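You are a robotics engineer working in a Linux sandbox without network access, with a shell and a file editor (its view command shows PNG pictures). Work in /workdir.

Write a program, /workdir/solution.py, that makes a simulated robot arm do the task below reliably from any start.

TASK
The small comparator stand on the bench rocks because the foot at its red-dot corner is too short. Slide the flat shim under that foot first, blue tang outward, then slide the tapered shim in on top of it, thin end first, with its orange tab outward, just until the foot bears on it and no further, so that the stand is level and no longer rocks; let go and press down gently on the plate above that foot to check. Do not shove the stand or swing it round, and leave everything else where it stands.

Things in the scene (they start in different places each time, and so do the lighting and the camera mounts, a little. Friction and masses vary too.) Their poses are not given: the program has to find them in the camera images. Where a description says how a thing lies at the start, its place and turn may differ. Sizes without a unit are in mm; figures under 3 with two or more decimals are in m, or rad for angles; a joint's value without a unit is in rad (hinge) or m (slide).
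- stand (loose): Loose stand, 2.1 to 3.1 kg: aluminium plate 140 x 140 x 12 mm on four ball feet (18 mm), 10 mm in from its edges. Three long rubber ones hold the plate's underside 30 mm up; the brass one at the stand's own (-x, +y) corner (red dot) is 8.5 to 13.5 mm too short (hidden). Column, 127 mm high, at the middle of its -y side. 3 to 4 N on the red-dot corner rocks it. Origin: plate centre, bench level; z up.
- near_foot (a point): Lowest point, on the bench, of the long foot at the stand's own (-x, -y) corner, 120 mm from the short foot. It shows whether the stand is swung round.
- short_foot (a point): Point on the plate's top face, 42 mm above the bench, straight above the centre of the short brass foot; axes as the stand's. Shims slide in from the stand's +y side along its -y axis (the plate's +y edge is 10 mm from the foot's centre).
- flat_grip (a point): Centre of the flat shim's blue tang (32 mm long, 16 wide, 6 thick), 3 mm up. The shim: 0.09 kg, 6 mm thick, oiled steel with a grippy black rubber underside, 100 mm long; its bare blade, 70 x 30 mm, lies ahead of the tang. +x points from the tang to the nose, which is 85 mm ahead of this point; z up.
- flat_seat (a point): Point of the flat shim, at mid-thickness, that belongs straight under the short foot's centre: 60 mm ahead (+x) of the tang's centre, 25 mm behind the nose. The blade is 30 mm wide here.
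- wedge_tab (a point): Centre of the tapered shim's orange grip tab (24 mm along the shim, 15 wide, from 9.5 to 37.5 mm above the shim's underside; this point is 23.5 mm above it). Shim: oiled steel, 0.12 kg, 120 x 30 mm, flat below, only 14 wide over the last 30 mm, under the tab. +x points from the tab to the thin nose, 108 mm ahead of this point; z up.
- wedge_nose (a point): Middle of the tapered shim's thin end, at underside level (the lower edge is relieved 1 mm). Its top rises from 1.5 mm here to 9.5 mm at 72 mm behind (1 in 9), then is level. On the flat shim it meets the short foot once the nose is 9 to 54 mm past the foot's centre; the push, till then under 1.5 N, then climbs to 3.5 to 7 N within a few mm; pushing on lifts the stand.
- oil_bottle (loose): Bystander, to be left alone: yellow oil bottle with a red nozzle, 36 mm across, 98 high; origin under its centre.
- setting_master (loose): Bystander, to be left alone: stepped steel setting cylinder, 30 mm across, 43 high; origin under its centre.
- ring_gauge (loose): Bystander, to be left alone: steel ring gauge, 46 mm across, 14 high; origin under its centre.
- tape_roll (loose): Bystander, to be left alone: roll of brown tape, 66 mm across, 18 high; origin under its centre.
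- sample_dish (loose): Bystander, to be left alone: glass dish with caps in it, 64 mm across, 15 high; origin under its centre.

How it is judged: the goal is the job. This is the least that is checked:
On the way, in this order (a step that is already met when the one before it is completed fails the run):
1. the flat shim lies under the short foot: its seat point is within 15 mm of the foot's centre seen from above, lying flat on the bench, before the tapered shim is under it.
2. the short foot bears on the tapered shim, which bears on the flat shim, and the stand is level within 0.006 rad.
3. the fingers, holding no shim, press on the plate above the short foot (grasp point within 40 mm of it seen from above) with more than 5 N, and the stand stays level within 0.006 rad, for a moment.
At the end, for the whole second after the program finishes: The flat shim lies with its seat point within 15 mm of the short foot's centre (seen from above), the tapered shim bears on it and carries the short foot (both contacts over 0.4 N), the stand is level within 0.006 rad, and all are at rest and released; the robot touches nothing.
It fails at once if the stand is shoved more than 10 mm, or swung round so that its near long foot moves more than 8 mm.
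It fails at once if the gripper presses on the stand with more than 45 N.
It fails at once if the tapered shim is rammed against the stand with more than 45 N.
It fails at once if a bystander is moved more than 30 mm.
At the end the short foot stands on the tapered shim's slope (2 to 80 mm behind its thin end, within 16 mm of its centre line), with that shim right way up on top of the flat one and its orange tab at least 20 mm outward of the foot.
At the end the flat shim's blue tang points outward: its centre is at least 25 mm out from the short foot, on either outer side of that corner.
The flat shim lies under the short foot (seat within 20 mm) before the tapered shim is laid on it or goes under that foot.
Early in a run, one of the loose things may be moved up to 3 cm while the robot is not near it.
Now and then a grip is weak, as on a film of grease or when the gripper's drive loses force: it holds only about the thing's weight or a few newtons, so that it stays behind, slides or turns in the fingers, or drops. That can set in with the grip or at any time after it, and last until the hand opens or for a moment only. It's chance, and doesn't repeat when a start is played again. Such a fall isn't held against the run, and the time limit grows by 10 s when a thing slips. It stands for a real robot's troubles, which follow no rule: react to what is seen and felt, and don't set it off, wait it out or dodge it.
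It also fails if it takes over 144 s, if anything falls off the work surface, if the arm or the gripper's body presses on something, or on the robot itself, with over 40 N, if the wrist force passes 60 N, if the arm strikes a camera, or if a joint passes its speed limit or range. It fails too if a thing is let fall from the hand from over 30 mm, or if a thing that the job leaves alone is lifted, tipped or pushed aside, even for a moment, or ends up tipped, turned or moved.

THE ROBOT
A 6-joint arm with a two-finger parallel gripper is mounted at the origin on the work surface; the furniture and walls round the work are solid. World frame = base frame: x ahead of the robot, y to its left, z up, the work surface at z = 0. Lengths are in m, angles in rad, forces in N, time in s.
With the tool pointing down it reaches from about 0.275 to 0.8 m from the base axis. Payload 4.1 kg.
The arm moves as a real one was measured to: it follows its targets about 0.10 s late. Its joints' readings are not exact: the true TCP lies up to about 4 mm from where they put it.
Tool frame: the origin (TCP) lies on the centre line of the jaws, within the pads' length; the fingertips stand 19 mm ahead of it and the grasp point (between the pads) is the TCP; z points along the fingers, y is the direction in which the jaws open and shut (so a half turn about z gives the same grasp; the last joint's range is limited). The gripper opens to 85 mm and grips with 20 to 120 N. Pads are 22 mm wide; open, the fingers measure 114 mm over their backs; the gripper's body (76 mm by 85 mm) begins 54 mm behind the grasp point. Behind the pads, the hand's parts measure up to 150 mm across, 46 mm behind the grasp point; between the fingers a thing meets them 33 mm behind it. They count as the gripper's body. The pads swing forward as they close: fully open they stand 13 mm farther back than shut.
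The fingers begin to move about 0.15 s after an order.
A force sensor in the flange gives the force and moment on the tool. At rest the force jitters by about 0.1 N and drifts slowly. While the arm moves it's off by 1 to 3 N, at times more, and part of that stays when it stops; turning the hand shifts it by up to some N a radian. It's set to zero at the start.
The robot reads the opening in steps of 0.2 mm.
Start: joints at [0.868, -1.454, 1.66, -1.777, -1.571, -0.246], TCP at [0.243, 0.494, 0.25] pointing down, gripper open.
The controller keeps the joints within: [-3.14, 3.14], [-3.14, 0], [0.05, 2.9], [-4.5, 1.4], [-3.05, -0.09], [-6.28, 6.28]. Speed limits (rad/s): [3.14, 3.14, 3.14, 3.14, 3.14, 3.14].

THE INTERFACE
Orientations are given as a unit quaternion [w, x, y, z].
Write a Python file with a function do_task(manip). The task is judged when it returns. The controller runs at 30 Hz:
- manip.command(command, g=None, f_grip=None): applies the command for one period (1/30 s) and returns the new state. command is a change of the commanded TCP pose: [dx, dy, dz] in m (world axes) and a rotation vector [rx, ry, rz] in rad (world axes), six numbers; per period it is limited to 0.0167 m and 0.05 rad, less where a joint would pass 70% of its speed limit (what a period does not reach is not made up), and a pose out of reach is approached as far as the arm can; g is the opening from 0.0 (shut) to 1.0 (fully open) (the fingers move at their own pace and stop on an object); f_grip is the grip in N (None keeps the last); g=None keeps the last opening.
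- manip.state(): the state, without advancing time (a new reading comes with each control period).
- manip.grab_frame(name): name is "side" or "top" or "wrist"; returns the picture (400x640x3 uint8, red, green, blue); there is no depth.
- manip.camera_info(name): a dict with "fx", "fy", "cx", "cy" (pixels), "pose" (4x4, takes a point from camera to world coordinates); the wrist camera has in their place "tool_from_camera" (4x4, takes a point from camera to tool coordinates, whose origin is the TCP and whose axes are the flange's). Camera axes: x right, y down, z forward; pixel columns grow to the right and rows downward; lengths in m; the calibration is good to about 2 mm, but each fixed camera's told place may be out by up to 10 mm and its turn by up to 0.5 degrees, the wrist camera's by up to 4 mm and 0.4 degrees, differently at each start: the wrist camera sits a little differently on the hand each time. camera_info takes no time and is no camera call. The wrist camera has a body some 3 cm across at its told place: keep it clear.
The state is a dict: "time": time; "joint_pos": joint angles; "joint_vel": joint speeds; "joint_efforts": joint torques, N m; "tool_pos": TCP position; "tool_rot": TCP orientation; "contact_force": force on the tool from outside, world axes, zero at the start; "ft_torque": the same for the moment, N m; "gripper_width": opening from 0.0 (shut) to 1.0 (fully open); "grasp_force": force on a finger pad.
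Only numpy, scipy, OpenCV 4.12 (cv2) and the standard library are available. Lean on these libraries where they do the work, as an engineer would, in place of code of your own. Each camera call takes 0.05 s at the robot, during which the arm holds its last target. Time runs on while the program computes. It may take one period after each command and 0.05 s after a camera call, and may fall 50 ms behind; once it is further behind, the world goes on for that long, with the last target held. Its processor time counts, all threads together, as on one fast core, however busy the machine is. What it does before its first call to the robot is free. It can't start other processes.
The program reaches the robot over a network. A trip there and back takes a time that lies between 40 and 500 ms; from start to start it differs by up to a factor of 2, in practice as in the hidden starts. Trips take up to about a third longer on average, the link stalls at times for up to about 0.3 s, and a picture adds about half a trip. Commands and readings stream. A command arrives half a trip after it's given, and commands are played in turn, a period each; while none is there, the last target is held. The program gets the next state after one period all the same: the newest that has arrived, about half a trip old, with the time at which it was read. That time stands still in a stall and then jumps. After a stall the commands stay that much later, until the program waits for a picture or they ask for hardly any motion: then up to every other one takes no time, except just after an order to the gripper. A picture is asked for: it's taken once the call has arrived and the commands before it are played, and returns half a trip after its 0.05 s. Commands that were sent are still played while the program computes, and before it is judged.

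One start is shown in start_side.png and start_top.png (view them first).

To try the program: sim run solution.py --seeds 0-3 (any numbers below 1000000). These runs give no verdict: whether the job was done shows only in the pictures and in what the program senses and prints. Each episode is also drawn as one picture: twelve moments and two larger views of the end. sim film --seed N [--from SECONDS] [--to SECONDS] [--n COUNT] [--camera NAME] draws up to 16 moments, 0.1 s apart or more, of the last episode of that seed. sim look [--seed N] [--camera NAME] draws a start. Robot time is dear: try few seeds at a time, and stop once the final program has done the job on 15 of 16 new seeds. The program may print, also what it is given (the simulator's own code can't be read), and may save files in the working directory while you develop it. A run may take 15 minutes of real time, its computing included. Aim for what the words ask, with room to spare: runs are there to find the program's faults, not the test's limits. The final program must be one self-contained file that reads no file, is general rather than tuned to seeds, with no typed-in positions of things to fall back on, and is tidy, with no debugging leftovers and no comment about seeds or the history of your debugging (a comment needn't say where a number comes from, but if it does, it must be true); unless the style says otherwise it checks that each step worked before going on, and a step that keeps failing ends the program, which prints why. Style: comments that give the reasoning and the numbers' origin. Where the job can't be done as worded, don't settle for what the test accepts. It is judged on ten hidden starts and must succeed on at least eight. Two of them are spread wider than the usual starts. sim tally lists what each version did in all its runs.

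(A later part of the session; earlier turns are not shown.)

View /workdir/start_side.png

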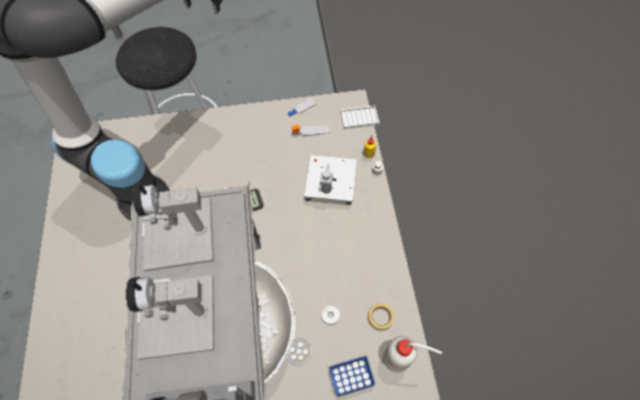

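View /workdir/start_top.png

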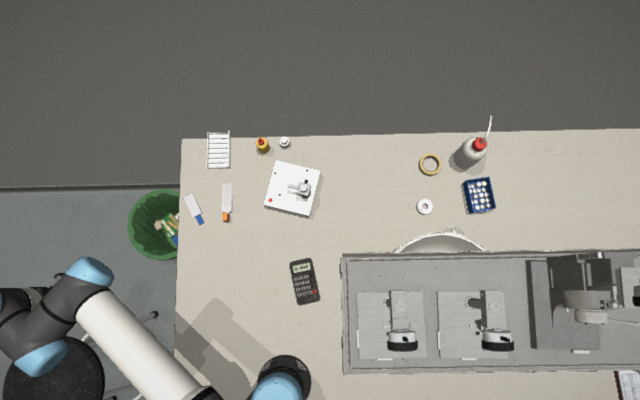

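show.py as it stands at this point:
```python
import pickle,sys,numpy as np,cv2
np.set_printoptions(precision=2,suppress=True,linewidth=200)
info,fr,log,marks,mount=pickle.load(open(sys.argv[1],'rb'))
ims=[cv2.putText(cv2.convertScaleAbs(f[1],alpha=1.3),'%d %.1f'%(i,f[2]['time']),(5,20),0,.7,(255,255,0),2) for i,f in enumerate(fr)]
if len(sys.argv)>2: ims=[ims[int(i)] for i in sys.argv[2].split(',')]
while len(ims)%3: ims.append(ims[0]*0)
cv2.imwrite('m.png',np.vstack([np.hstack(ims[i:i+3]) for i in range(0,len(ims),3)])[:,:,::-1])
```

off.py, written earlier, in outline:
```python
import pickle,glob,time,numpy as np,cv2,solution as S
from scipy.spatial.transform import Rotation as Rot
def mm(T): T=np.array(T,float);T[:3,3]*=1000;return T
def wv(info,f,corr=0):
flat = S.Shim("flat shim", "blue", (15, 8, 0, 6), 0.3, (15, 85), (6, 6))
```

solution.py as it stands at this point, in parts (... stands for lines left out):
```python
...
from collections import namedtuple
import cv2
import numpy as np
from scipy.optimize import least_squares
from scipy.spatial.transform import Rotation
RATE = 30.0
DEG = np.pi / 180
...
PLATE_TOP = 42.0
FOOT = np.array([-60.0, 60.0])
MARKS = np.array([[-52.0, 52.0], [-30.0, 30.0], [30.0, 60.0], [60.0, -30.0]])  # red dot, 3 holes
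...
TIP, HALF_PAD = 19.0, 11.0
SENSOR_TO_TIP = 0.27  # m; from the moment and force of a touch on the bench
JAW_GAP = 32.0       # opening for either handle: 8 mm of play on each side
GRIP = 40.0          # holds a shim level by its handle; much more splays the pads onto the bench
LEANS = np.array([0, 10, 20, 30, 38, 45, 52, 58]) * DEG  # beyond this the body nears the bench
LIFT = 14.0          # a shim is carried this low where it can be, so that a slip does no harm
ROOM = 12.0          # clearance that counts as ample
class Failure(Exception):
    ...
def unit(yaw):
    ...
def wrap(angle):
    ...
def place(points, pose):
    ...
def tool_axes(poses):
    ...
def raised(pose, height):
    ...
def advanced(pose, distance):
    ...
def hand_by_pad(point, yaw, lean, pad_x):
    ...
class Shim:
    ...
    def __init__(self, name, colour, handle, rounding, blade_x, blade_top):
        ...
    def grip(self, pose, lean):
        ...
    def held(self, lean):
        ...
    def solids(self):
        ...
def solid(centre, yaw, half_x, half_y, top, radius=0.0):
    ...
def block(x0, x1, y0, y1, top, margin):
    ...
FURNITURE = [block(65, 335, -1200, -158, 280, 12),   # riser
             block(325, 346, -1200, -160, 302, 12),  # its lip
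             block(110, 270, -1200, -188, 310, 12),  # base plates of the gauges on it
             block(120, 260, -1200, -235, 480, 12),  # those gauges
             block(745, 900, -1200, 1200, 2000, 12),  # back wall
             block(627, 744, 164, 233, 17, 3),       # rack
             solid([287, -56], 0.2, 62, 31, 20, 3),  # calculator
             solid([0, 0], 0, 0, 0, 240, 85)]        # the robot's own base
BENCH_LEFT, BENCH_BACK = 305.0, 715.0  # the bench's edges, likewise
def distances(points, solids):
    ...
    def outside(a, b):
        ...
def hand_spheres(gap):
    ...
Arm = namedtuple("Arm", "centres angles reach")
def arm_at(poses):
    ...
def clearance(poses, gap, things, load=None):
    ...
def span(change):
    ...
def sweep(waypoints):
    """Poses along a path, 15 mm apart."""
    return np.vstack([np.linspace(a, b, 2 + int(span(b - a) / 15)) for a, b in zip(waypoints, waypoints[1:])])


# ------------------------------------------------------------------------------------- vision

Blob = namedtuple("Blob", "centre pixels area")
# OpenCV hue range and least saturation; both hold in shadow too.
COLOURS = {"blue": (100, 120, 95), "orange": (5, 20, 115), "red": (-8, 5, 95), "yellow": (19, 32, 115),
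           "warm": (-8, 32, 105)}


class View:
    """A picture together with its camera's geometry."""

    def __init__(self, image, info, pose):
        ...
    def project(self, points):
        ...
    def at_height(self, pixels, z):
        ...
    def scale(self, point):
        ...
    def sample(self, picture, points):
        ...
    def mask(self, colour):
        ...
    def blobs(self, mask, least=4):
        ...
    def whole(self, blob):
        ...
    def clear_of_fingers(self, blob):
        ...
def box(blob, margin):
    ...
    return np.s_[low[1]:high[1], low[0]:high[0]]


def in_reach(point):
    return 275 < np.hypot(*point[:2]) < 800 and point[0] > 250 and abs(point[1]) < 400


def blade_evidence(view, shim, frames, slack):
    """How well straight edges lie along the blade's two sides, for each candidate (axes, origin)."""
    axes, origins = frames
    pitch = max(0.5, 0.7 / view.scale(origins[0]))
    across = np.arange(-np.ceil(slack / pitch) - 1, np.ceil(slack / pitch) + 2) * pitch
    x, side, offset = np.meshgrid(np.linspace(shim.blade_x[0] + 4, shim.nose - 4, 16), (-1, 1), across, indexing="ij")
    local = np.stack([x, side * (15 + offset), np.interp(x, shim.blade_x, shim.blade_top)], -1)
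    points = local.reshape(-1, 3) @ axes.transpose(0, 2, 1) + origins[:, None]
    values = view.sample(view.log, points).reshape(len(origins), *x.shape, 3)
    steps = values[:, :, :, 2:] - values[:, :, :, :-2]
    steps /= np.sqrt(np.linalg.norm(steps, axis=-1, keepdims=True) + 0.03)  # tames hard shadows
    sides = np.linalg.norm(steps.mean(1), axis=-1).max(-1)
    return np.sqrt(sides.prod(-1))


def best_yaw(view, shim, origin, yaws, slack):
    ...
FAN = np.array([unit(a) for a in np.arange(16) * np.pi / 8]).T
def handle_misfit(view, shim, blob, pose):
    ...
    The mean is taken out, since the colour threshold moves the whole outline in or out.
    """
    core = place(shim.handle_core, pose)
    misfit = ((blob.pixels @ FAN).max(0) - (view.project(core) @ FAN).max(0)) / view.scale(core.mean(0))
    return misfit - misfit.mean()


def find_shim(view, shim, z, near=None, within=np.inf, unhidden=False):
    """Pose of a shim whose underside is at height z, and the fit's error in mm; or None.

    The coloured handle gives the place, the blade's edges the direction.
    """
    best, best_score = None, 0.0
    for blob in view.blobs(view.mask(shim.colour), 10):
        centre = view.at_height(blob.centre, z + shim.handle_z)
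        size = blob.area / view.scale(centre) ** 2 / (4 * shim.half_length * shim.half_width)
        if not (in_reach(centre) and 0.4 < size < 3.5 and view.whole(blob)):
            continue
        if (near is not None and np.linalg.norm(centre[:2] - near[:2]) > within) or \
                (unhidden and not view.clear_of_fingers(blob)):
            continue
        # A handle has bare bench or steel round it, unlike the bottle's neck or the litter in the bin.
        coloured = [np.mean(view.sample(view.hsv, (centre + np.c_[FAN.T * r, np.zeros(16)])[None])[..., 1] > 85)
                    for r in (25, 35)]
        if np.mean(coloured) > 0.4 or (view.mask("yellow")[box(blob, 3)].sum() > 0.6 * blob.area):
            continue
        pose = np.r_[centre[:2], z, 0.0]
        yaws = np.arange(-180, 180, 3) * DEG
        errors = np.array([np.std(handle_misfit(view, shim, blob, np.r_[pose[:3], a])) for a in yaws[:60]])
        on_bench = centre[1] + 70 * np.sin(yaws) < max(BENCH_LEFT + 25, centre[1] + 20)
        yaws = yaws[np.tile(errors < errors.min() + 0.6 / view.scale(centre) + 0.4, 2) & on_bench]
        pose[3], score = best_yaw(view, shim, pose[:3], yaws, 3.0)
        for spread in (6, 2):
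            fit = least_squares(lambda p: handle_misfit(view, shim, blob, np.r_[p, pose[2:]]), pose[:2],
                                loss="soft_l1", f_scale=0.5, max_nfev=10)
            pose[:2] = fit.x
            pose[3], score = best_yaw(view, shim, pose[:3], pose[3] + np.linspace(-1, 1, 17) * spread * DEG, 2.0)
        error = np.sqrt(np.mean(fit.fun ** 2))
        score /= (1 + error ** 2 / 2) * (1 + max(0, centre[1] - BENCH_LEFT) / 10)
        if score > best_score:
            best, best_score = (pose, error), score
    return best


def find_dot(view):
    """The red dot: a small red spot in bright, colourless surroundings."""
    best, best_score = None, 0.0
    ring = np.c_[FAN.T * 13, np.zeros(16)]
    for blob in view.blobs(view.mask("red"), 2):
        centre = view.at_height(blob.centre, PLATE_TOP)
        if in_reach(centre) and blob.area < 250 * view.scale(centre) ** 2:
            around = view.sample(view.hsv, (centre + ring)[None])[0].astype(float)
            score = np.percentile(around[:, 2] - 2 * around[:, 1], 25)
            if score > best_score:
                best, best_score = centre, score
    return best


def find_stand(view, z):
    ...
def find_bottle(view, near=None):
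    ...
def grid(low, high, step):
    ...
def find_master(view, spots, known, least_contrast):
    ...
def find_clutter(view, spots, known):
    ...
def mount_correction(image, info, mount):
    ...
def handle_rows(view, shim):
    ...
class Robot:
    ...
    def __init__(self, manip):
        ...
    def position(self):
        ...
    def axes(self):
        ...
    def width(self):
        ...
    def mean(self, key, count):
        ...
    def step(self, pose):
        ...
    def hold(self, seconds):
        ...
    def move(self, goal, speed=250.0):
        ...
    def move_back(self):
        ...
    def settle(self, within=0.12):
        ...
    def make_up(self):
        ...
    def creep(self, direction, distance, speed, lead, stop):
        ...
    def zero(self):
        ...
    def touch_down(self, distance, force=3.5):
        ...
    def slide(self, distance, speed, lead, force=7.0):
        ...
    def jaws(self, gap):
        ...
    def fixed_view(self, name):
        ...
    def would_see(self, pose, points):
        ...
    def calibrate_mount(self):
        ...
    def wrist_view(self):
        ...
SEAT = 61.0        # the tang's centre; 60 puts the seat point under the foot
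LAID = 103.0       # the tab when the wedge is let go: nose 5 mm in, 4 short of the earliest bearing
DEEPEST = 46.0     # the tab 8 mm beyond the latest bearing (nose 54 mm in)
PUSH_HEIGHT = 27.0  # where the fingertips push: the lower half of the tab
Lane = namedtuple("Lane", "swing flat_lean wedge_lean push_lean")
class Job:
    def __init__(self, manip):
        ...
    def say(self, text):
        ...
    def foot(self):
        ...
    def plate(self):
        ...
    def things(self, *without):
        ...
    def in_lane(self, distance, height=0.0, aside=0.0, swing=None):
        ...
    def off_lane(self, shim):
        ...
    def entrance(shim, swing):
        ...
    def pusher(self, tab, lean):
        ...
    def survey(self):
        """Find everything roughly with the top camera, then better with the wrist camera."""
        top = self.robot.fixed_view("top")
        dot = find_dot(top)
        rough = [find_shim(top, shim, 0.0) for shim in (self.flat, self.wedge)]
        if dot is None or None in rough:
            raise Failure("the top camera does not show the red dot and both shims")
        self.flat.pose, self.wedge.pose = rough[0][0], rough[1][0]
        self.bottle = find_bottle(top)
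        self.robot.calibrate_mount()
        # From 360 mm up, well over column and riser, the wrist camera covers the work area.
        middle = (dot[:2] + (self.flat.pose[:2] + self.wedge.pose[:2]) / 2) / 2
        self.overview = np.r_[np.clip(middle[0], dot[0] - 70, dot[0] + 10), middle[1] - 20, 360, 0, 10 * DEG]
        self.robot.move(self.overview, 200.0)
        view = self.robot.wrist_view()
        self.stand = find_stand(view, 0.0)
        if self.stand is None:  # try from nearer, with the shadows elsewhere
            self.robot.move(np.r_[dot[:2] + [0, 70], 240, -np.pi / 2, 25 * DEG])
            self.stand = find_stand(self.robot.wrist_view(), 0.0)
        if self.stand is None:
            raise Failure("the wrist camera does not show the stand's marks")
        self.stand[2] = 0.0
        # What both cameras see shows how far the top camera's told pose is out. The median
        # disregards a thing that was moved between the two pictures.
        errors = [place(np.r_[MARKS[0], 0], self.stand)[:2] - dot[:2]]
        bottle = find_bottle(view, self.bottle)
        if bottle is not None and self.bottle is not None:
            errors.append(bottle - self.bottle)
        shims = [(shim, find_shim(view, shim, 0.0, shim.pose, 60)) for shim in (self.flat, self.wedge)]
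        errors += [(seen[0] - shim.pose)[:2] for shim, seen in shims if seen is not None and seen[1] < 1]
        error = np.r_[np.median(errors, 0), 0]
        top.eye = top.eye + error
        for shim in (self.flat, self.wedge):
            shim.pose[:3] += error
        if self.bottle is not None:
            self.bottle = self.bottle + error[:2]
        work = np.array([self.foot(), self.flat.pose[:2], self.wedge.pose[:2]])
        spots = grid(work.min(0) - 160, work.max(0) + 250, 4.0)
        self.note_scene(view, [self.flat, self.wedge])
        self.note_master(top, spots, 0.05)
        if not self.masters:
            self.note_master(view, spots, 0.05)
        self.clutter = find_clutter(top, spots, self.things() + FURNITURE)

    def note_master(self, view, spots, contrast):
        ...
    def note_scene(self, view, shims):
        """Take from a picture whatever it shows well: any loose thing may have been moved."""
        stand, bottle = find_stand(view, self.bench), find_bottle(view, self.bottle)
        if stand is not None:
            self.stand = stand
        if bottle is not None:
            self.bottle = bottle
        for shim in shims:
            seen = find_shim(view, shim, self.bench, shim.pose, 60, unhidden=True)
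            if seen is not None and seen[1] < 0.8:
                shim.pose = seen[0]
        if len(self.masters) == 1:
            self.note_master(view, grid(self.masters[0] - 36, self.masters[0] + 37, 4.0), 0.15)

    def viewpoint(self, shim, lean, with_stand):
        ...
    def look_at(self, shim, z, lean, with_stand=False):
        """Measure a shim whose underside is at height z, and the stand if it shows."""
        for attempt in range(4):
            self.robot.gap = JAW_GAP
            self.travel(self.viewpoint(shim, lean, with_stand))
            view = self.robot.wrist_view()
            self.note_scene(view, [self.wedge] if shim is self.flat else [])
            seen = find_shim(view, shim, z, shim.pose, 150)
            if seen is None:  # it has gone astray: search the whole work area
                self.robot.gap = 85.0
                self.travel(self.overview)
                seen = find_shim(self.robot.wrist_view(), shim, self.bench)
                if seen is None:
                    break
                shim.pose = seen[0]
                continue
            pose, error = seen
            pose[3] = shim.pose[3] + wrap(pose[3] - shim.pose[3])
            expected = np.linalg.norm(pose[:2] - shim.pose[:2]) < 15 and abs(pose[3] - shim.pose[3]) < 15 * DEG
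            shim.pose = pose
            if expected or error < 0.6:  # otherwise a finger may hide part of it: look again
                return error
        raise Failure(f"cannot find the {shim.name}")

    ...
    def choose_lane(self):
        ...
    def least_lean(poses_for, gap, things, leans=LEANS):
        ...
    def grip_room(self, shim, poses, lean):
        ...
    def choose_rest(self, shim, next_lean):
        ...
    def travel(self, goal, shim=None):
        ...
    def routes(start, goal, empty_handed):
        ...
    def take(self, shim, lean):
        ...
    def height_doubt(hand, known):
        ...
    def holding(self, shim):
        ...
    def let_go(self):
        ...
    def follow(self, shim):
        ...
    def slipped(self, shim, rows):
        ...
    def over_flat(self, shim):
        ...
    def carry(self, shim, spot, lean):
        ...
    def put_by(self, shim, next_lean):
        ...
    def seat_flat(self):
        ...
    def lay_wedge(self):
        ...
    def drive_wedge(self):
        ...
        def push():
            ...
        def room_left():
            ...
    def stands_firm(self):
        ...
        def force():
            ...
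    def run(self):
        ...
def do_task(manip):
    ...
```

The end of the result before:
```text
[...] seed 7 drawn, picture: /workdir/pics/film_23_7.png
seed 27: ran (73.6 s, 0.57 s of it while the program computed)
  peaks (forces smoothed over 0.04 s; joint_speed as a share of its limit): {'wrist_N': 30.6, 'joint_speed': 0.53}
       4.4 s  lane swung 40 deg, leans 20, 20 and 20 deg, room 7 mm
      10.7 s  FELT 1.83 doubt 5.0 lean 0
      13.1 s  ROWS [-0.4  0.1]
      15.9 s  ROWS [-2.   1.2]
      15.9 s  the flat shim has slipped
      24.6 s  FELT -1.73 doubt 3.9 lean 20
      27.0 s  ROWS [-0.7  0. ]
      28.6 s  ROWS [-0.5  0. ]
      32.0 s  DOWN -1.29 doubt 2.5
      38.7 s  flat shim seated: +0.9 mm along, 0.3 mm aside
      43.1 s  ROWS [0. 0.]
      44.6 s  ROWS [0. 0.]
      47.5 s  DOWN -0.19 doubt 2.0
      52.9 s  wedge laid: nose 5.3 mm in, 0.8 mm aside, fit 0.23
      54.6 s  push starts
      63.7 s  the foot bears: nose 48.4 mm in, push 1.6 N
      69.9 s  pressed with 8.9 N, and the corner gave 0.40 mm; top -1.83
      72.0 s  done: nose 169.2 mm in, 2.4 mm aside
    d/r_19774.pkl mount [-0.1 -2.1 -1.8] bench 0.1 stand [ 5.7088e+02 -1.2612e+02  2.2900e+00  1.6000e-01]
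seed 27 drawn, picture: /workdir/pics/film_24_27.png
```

```bash
cd /workdir; python3 show.py d/r_18812.pkl 1,2,3,5,6,8; cp m.png m2.png; python3 show.py d/r_19774.pkl 4,5,6,7,11,12,15,16,17; python3 - <<'E'
import pickle,numpy as np
np.set_printoptions(precision=2,suppress=True)
for n in (18812,19774):
  for i,f in enumerate(pickle.load(open(f'/workdir/d/r_{n}.pkl','rb'))[1]): print(i,f[3])
E
```

View /workdir/m2.png

View /workdir/m.png

```text
0 {'pose': array([242.59, 493.61, 250.31,   1.11,   0.  ]), 'bench': 0.0, 'stand': None, 'flat': None, 'wedge': None, 'i': 0}
1 {'pose': array([242.59, 493.61, 250.31,   1.11,   0.  ]), 'bench': 0.0, 'stand': None, 'flat': array([530.72, 240.75,   0.  ,   0.13]), 'wedge': array([574.96,  79.68,   0.  ,  -0.34]), 'i': 0}
2 {'pose': array([524.  , -28.51, 360.  ,   0.  ,   0.17]), 'bench': 0.0, 'stand': None, 'flat': array([530.72, 240.75,   0.  ,   0.13]), 'wedge': array([574.96,  79.68,   0.  ,  -0.34]), 'i': 97}
3 {'pose': array([527.  , 240.89, 109.8 ,   0.13,   0.  ]), 'bench': 0.0, 'stand': array([ 525.38, -250.1 ,    2.39,   -0.58]), 'flat': array([529.97, 241.28,   0.  ,   0.13]), 'wedge': array([597.15,  86.47,   0.  ,  -0.34]), 'i': 148}
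4 {'pose': array([525.48, 238.78,  22.9 ,   0.13,   0.17]), 'bench': np.float64(1.4822784331988963), 'stand': array([ 525.38, -250.1 ,    2.39,   -0.58]), 'flat': array([529.06, 239.23,   1.48,   0.13]), 'wedge': array([597.15,  86.47,   0.  ,  -0.34]), 'i': 305}
5 {'pose': array([525.48, 238.78,  36.9 ,   0.13,   0.17]), 'bench': np.float64(1.4822784331988963), 'stand': array([ 525.38, -250.1 ,    2.39,   -0.58]), 'flat': array([529.06, 239.23,   1.48,   0.13]), 'wedge': array([597.15,  86.47,   0.  ,  -0.34]), 'i': 319}
6 {'pose': array([595.34, -91.22,  96.9 ,  -2.43,   0.17]), 'bench': np.float64(1.4822784331988963), 'stand': array([ 525.38, -250.1 ,    2.39,   -0.58]), 'flat': array([529.06, 239.23,   1.48,   0.13]), 'wedge': array([597.15,  86.47,   0.  ,  -0.34]), 'i': 425}
7 {'pose': array([622.89, -67.34, 228.23,  -2.43,   0.17]), 'bench': np.float64(1.4822784331988963), 'stand': array([ 525.38, -250.1 ,    2.39,   -0.58]), 'flat': array([592.61, -93.59,   0.  ,  -2.43]), 'wedge': array([597.15,  86.47,   0.  ,  -0.34]), 'i': 603}
8 {'pose': array([594.25, -90.47,  23.68,  -2.41,   0.35]), 'bench': np.float64(1.26224142009778), 'stand': array([ 526.86, -248.95,    1.75,   -0.58]), 'flat': array([590.93, -93.44,   1.26,  -2.41]), 'wedge': array([597.15,  86.47,   0.  ,  -0.34]), 'i': 792}
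9 {'pose': array([ 582.57, -103.1 ,  108.25,   -2.43,    0.35]), 'bench': np.float64(1.26224142009778), 'stand': array([ 526.86, -248.95,    1.75,   -0.58]), 'flat': array([ 555.87, -126.08,    1.26,   -2.43]), 'wedge': array([597.15,  86.47,   0.  ,  -0.34]), 'i': 977}
0 {'pose': array([242.56, 493.6 , 250.3 ,   1.11,   0.  ]), 'bench': 0.0, 'stand': None, 'flat': None, 'wedge': None, 'i': 0}
1 {'pose': array([242.56, 493.6 , 250.3 ,   1.11,   0.  ]), 'bench': 0.0, 'stand': None, 'flat': array([368.81, 238.12,   0.  ,   0.6 ]), 'wedge': array([435.61,  50.69,   0.  ,  -0.37]), 'i': 0}
2 {'pose': array([458.83,   9.9 , 360.  ,   0.  ,   0.17]), 'bench': 0.0, 'stand': None, 'flat': array([368.81, 238.12,   0.  ,   0.6 ]), 'wedge': array([435.61,  50.69,   0.  ,  -0.37]), 'i': 88}
3 {'pose': array([365.77, 241.62, 109.8 ,   0.59,   0.  ]), 'bench': 0.0, 'stand': array([ 570.86, -126.08,    3.64,    0.16]), 'flat': array([368.26, 243.3 ,   0.  ,   0.59]), 'wedge': array([432.59,  52.21,   0.  ,  -0.36]), 'i': 137}
4 {'pose': array([378.03, 223.56,  21.63,   0.59,   0.  ]), 'bench': np.float64(1.8305482870697816), 'stand': array([ 570.86, -126.08,    3.64,    0.16]), 'flat': array([380.52, 225.24,   1.83,   0.59]), 'wedge': array([432.59,  52.21,   0.  ,  -0.36]), 'i': 273}
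5 {'pose': array([378.03, 223.56,  35.63,   0.59,   0.  ]), 'bench': np.float64(1.8305482870697816), 'stand': array([ 570.86, -126.08,    3.64,    0.16]), 'flat': array([380.52, 225.24,   1.83,   0.59]), 'wedge': array([432.59,  52.21,   0.  ,  -0.36]), 'i': 287}
6 {'pose': array([378.07,  30.94,  95.63,  -0.71,   0.  ]), 'bench': np.float64(1.8305482870697816), 'stand': array([ 570.86, -126.08,    3.64,    0.16]), 'flat': array([380.52, 225.24,   1.83,   0.59]), 'wedge': array([432.59,  52.21,   0.  ,  -0.36]), 'i': 351}
7 {'pose': array([365.79,  41.56, 111.88,  -0.71,   0.17]), 'bench': np.float64(1.8305482870697816), 'stand': array([ 570.86, -126.08,    3.64,    0.16]), 'flat': array([380.33,  28.97,   1.83,  -0.71]), 'wedge': array([432.59,  52.21,   0.  ,  -0.36]), 'i': 442}
8 {'pose': array([340.9 ,  62.51,  22.52,  -0.71,   0.35]), 'bench': np.float64(0.10094730109600647), 'stand': array([ 570.86, -126.08,    3.64,    0.16]), 'flat': array([344.27,  59.61,   0.1 ,  -0.71]), 'wedge': array([433.72,  51.04,   1.83,  -0.36]), 'i': 620}
9 {'pose': array([340.9 ,  62.51,  36.52,  -0.71,   0.35]), 'bench': np.float64(0.10094730109600647), 'stand': array([ 570.86, -126.08,    3.64,    0.16]), 'flat': array([344.27,  59.61,   0.1 ,  -0.71]), 'wedge': array([433.72,  51.04,   1.83,  -0.36]), 'i': 634}
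10 {'pose': array([414.78,  -0.83,  38.25,  -0.71,   0.35]), 'bench': np.float64(0.10094730109600647), 'stand': array([ 570.86, -126.08,    3.64,    0.16]), 'flat': array([344.27,  59.61,   0.1 ,  -0.71]), 'wedge': array([433.72,  51.04,   1.83,  -0.36]), 'i': 664}
11 {'pose': array([422.85,  -7.81, 132.31,  -0.71,   0.35]), 'bench': np.float64(0.10094730109600647), 'stand': array([ 570.86, -126.08,    3.64,    0.16]), 'flat': array([455.96, -36.45,   1.83,  -0.71]), 'wedge': array([433.72,  51.04,   1.83,  -0.36]), 'i': 950}
12 {'pose': array([404.93,  61.95, 113.9 ,  -0.36,   0.35]), 'bench': np.float64(0.10094730109600647), 'stand': array([ 570.64, -126.01,    2.55,    0.16]), 'flat': array([455.41, -36.89,   0.1 ,  -0.71]), 'wedge': array([433.72,  51.04,   1.83,  -0.36]), 'i': 971}
13 {'pose': array([432.85,  51.86,  27.6 ,  -0.36,   0.35]), 'bench': np.float64(0.10094730109600647), 'stand': array([ 570.64, -126.01,    2.55,    0.16]), 'flat': array([455.41, -36.89,   0.1 ,  -0.71]), 'wedge': array([432.85,  51.86,   0.1 ,  -0.36]), 'i': 1019}
14 {'pose': array([432.85,  51.86,  41.6 ,  -0.36,   0.35]), 'bench': np.float64(0.10094730109600647), 'stand': array([ 570.64, -126.01,    2.55,    0.16]), 'flat': array([455.41, -36.89,   0.1 ,  -0.71]), 'wedge': array([432.85,  51.86,   0.1 ,  -0.36]), 'i': 1033}
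15 {'pose': array([400.28,  11.06,  47.6 ,  -0.71,   0.35]), 'bench': np.float64(0.10094730109600647), 'stand': array([ 570.64, -126.01,    2.55,    0.16]), 'flat': array([455.41, -36.89,   0.1 ,  -0.71]), 'wedge': array([432.85,  51.86,   0.1 ,  -0.36]), 'i': 1059}
16 {'pose': array([400.45,  10.92, 118.17,  -0.71,   0.35]), 'bench': np.float64(0.10094730109600647), 'stand': array([ 570.64, -126.01,    2.55,    0.16]), 'flat': array([455.41, -36.89,   0.1 ,  -0.71]), 'wedge': array([423.76,  -9.18,   6.1 ,  -0.71]), 'i': 1292}
17 {'pose': array([432.86, -17.99, 118.17,  -0.7 ,   0.35]), 'bench': np.float64(0.10094730109600647), 'stand': array([ 570.64, -126.01,    2.55,    0.16]), 'flat': array([455.41, -36.89,   0.1 ,  -0.71]), 'wedge': array([456.34, -37.89,   6.1 ,  -0.7 ]), 'i': 1849}
```

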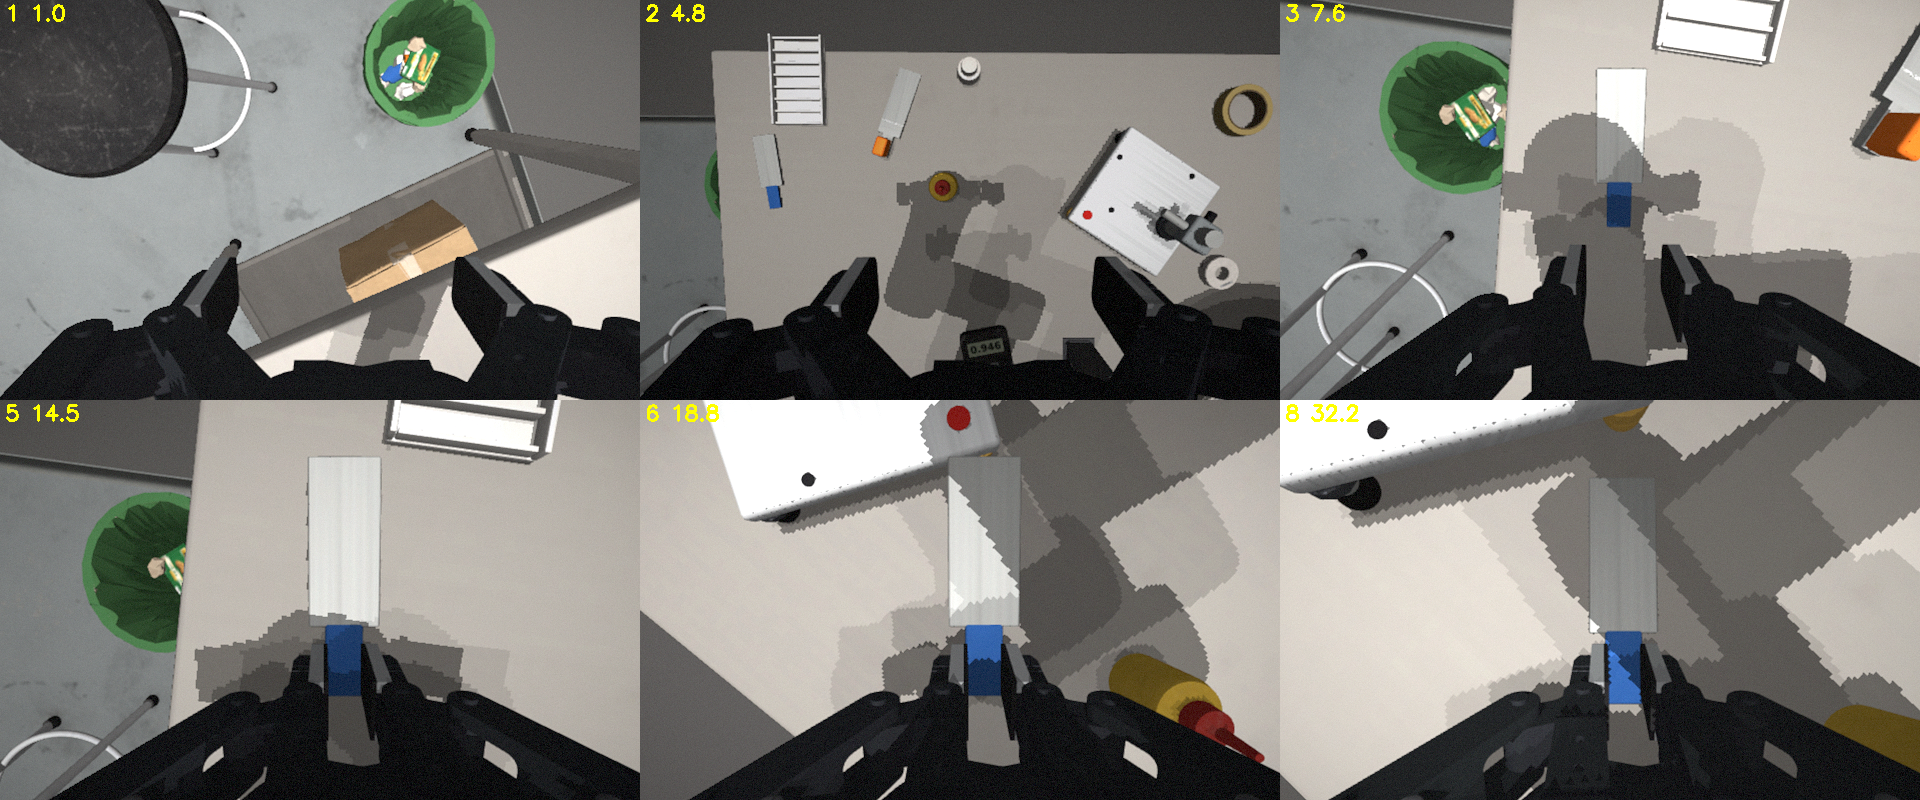

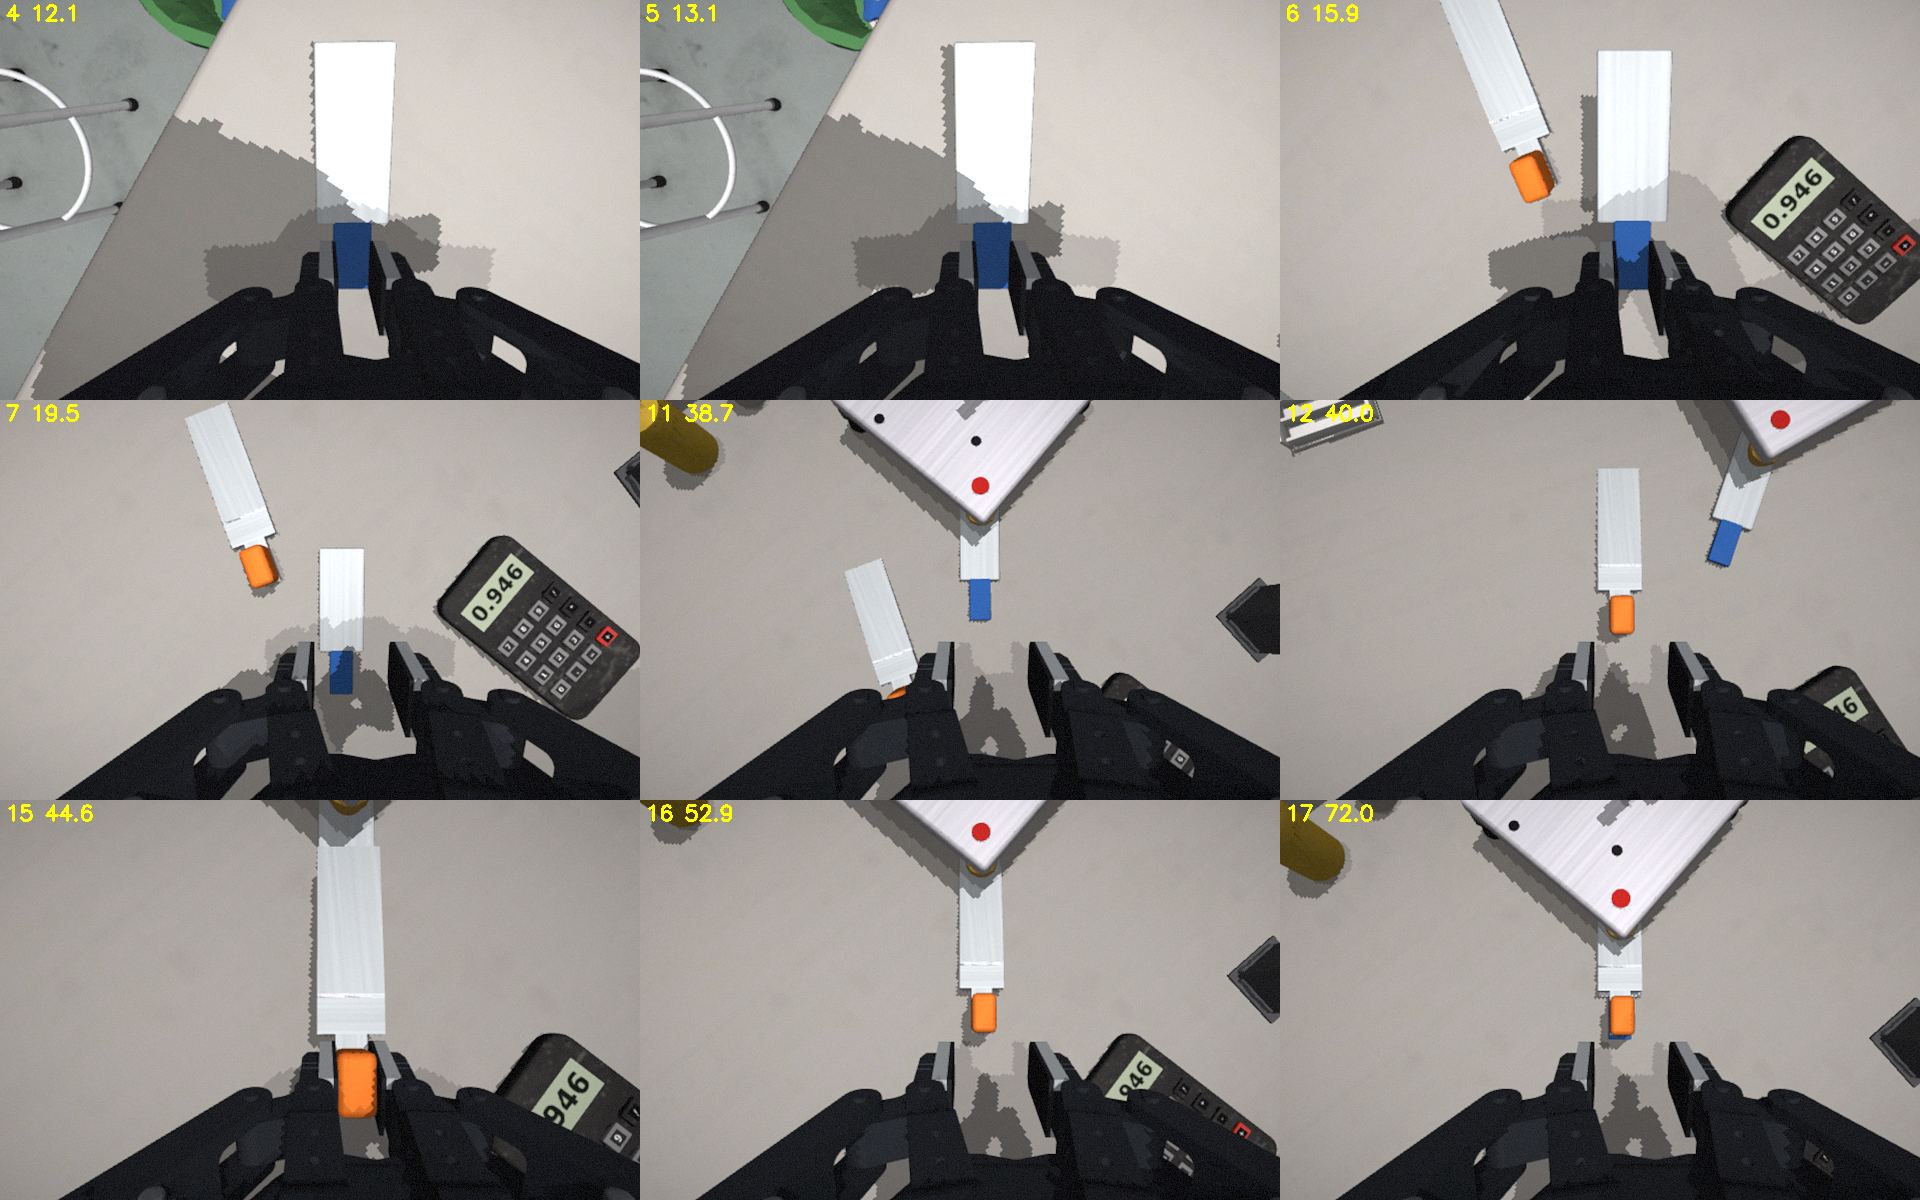

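```bash
cd /workdir; python3 - <<'E'
s=open('/workdir/solution.py').read()
def rep(a,b):
    global s
    assert s.count(a)>=1,a
    s=s.replace(a,b)
def between(a,b,new):
    global s
    i=s.index(a);j=s.index(b,i);s=s[:i]+new+s[j:]
between("def blade_evidence","FAN = np",'''def blade_direction(view, shim, origin, yaws, slack, length):
    """The yaw at which straight edges lie best along the blade's sides, up to length, and how well."""
    pitch = max(0.5, 0.7 / view.scale(origin))
    across = np.arange(-np.ceil(slack / pitch) - 1, np.ceil(slack / pitch) + 2) * pitch
    x, side, offset = np.meshgrid(np.linspace(shim.blade_x[0] + 3, length - 3, 16), (-1, 1), across, indexing="ij")
    local = np.stack([x, side * (15 + offset), np.interp(x, shim.blade_x, shim.blade_top)], -1)
    values = view.sample(view.log, np.array([place(local, np.r_[origin, yaw]) for yaw in yaws]))
    steps = values[:, :, :, 2:] - values[:, :, :, :-2]
    steps /= np.sqrt(np.linalg.norm(steps, axis=-1, keepdims=True) + 0.03)  # tames hard shadows
    scores = np.sqrt(np.linalg.norm(steps.mean(1), axis=-1).max(-1).prod(-1))  # both sides must show
    return yaws[scores.argmax()], scores.max()


''')
between("def find_shim","def find_dot",'''def handle_blobs(view, shim, z):
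    """Patches of a handle's colour and size, each with its place."""
    yellow = view.mask("yellow")
    for blob in view.blobs(view.mask(shim.colour), 10):
        centre = view.at_height(blob.centre, z + shim.handle_z)
        size = blob.area / view.scale(centre) ** 2 / (4 * shim.half_length * shim.half_width)
        if in_reach(centre) and 0.4 < size < 3.5 and view.whole(blob):
            # A handle has bare bench or steel round it, unlike the bottle's neck or the litter in the bin.
            ring = centre + np.c_[np.vstack([FAN.T * 25, FAN.T * 35]), np.zeros(32)]
            if np.mean(view.sample(view.hsv, ring[None])[..., 1] > 85) < 0.4 and \\
                    yellow[box(blob, 3)].sum() < 0.6 * blob.area:
                yield blob, centre


def find_shim(view, shim, z, within=None, plate=None):
    """A Sighting of a shim whose underside is at height z, or None.

    The coloured handle gives the place, the blade's edges the direction. It is sought within
    the given distance of where it was; if plate hides some of its blade there, it must still
    point that way, as the stub alone cannot tell front from back.
    """
    length = shim.nose
    if plate is not None:
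        xs = np.arange(38.0, shim.nose)
        sight = view.at_height(view.project(place(np.c_[xs, 0 * xs, 0 * xs + 6], shim.pose)), 36.0)
        hidden = distances(sight, [plate]) < 5
        length = xs[hidden.argmax()] if hidden.any() else length
    best, best_score = None, 0.0
    for blob, centre in handle_blobs(view, shim, z):
        moved = 0 if within is None else np.linalg.norm(centre[:2] - shim.pose[:2])
        if within is not None and moved > within:
            continue
        pose = np.r_[centre[:2], z, 0.0]
        if length < shim.nose and moved < 25:
            yaws = shim.pose[3] + np.arange(-45, 46, 3) * DEG
        else:
            yaws, length = np.arange(-180, 180, 3) * DEG, shim.nose
            yaws = yaws[centre[1] + 70 * np.sin(yaws) < max(BENCH_LEFT + 25, centre[1] + 20)]  # on the bench
        errors = np.array([np.std(handle_misfit(view, shim, blob, np.r_[pose[:3], yaw])) for yaw in yaws])
        yaws = yaws[errors < errors.min() + 0.6 / view.scale(centre) + 0.4]
        pose[3], score = blade_direction(view, shim, pose[:3], yaws, 3.0, length)
        for spread in (6 * DEG, 2 * DEG):
            fit = least_squares(lambda p: handle_misfit(view, shim, blob, np.r_[p, pose[2:]]), pose[:2],
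                                loss="soft_l1", f_scale=0.5, max_nfev=10)
            pose[:2] = fit.x
            pose[3], score = blade_direction(view, shim, pose[:3], pose[3] + np.linspace(-spread, spread, 17), 2.0, length)
        error = np.sqrt(np.mean(fit.fun ** 2))
        score /= (1 + error ** 2 / 2) * (1 + max(0, centre[1] - BENCH_LEFT) / 10)
        if score > best_score:
            best, best_score = Sighting(np.r_[pose[:3], wrap(pose[3])], error, view.clear_of_fingers(blob)), score
    return best


''')
rep('Blob = namedtuple("Blob", "centre pixels area")\n','Blob = namedtuple("Blob", "centre pixels area")\nSighting = namedtuple("Sighting", "pose error unhidden")  # error: the handle outline\'s misfit in mm\n')
rep("rough[0][0], rough[1][0]","rough[0].pose, rough[1].pose")
rep("find_shim(view, shim, 0.0, shim.pose, 60))","find_shim(view, shim, 0.0, 60))")
rep("[(seen[0] - shim.pose)[:2] for shim, seen in shims if seen is not None and seen[1] < 1]","[(seen.pose - shim.pose)[:2] for shim, seen in shims if seen is not None and seen.unhidden]")
rep('''            seen = find_shim(view, shim, self.bench, shim.pose, 60, unhidden=True)
            if seen is not None and seen[1] < 0.8:
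                shim.pose = seen[0]
''','''            seen = find_shim(view, shim, self.bench, 60, self.plate())
            if seen is not None and seen.unhidden and seen.error < 0.8 and \\
                    abs(wrap(seen.pose[3] - shim.pose[3])) < 45 * DEG:  # a blade out of view could point anywhere
                shim.pose = seen.pose
''')
between("            seen = find_shim(view, shim, z, shim.pose, 150)",'        raise Failure(f"cannot find the','''            seen = find_shim(view, shim, z, 150, self.plate())
            if seen is None:  # it has gone astray: search the whole work area
                self.robot.gap = 85.0
                self.travel(self.overview + [-60 * (attempt % 2), 0, 0, 0, 0])
                seen = find_shim(self.robot.wrist_view(), shim, self.bench)
                if seen is not None:
                    shim.pose, z = seen.pose, self.bench
                continue
            change = seen.pose - shim.pose
            expected = np.linalg.norm(change[:2]) < 15 and abs(wrap(change[3])) < 15 * DEG
            shim.pose = seen.pose
            # If it is not where it was thought to be, some of it may be out of view: look again.
            if expected or (seen.unhidden and seen.error < 0.6 and abs(wrap(change[3])) < 15 * DEG):
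                return seen.error
''')
open('/workdir/solution.py','w').write(s)
E
cat > rp.py <<'E'
# replay the shim finder on every recorded look
from off import *
import sys
for fn in sys.argv[1:]:
    inf,fr,log,marks,mount=pickle.load(open(fn,'rb'))
    for i,f in enumerate(fr):
        d=f[3]
        if f[0]!='wrist' or d['stand'] is None or f[2]['gripper_width']<.3: continue
        v=wv(inf,f,mount[:3,3]-mm(inf['wrist']['tool_from_camera'])[:3,3]);o=[]
        for sh,k in((flat,'flat'),(wedge,'wedge')):
            sh.pose=d[k];r=S.find_shim(v,sh,d[k][2],150,S.solid(d['stand'],d['stand'][3],70,70,42))
            if r: o.append('%s d=%s dyaw %.1f e %.2f %s'%(k,(r.pose-d[k])[:2].round(1),S.wrap(r.pose[3]-d[k][3])/S.DEG,r.error,r.unhidden))
        print(fn[4:9],i,' | '.join(o))
E
python3 rp.py d/r_18812.pkl d/r_19774.pkl d/r_17666.pkl d/r_16342.pkl d/r_15321.pkl d/r_14651.pkl;  python3 show.py d/r_18812.pkl 7,9
```

View /workdir/m.png

```text
18812 3 flat d=[-0.9 -2. ] dyaw -0.2 e 0.18 True
18812 7 flat d=[-1.7  0.2] dyaw 0.8 e 0.22 True | wedge d=[-1.6 -2.1] dyaw -29.0 e 1.81 False
18812 9 flat d=[-0.6  0.4] dyaw -0.3 e 0.29 True
19774 3 flat d=[ 12.3 -18.1] dyaw 0.5 e 0.31 True
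19774 7 flat d=[-36.1  30.6] dyaw 0.1 e 0.18 True | wedge d=[ 1.4 -0.9] dyaw 0.3 e 0.31 True
19774 11 flat d=[-0.6 -0.3] dyaw -0.5 e 0.16 True
19774 12 flat d=[ 0.3 -1.1] dyaw -0.3 e 0.36 True | wedge d=[-0.9  0.9] dyaw 0.3 e 0.19 True
19774 16 wedge d=[-0.4 -0.8] dyaw 0.0 e 0.23 True
19774 17 wedge d=[-1.  1.] dyaw 0.0 e 0.17 True
17666 3 flat d=[-1.9 -2.2] dyaw -0.5 e 0.16 True
17666 7 flat d=[ 2.4 -0.4] dyaw 0.4 e 0.39 True
17666 9 flat d=[ 1.6 -0.3] dyaw -0.8 e 0.26 True
17666 10 flat d=[-1.6 -1.3] dyaw 6.3 e 0.46 True | wedge d=[ 1.1 -3. ] dyaw 0.0 e 0.18 True
17666 14 wedge d=[ 1.6 -0.3] dyaw 0.2 e 0.26 True
17666 15 wedge d=[-1.1  0.8] dyaw 0.0 e 0.25 True
16342 3 flat d=[-1.9 -4.1] dyaw -0.5 e 0.21 True | wedge d=[-16.3   0.5] dyaw 4.2 e 0.43 True
16342 7 flat d=[ 0.4 -2.7] dyaw 0.3 e 0.28 True
16342 11 flat d=[-0.   0.3] dyaw -0.2 e 0.33 True
16342 12 wedge d=[1.2 1.7] dyaw -4.5 e 0.16 True
16342 16 wedge d=[-0.1 -0.5] dyaw -0.2 e 0.23 True
16342 17 wedge d=[0.1 0.9] dyaw 0.2 e 0.36 True
15321 3 flat d=[-0.2 -0.4] dyaw -0.5 e 0.24 True | wedge d=[ 0.5 -0.1] dyaw -0.2 e 0.56 False
15321 6 flat d=[-0.9 -1.1] dyaw 0.1 e 0.25 True | wedge d=[-0.1 -0.7] dyaw -0.8 e 0.23 True
15321 7 flat d=[-0.3 -0.7] dyaw 0.5 e 0.31 True
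15321 8 flat d=[-0.3 -0.8] dyaw 0.3 e 0.28 True | wedge d=[ 0.3 -0.8] dyaw 0.3 e 0.16 True
15321 11 wedge d=[-0.5 -0.8] dyaw 0.0 e 0.28 True
15321 12 wedge d=[-0.1  1.6] dyaw 0.0 e 0.24 True
14651 3 flat d=[-3.1 -1.3] dyaw 0.0 e 0.33 True | wedge d=[-2.3 -3.1] dyaw 2.3 e 0.32 True
14651 6 flat d=[ 0.4 -1.8] dyaw 0.3 e 0.22 True | wedge d=[5.4 2.4] dyaw -1.7 e 0.32 True
14651 7 flat d=[-0.2 -0.9] dyaw 0.5 e 0.24 True
14651 8 wedge d=[-2.8  0.5] dyaw -0.3 e 0.30 True
14651 11 wedge d=[-0.4 -0.9] dyaw -0.3 e 0.16 True
14651 12 wedge d=[-0.7  1.8] dyaw -0.2 e 0.21 True
14651 13 wedge d=[-1.   1.6] dyaw -0.5 e 0.18 True
14651 14 wedge d=[-1.   1.7] dyaw -0.5 e 0.30 True
```

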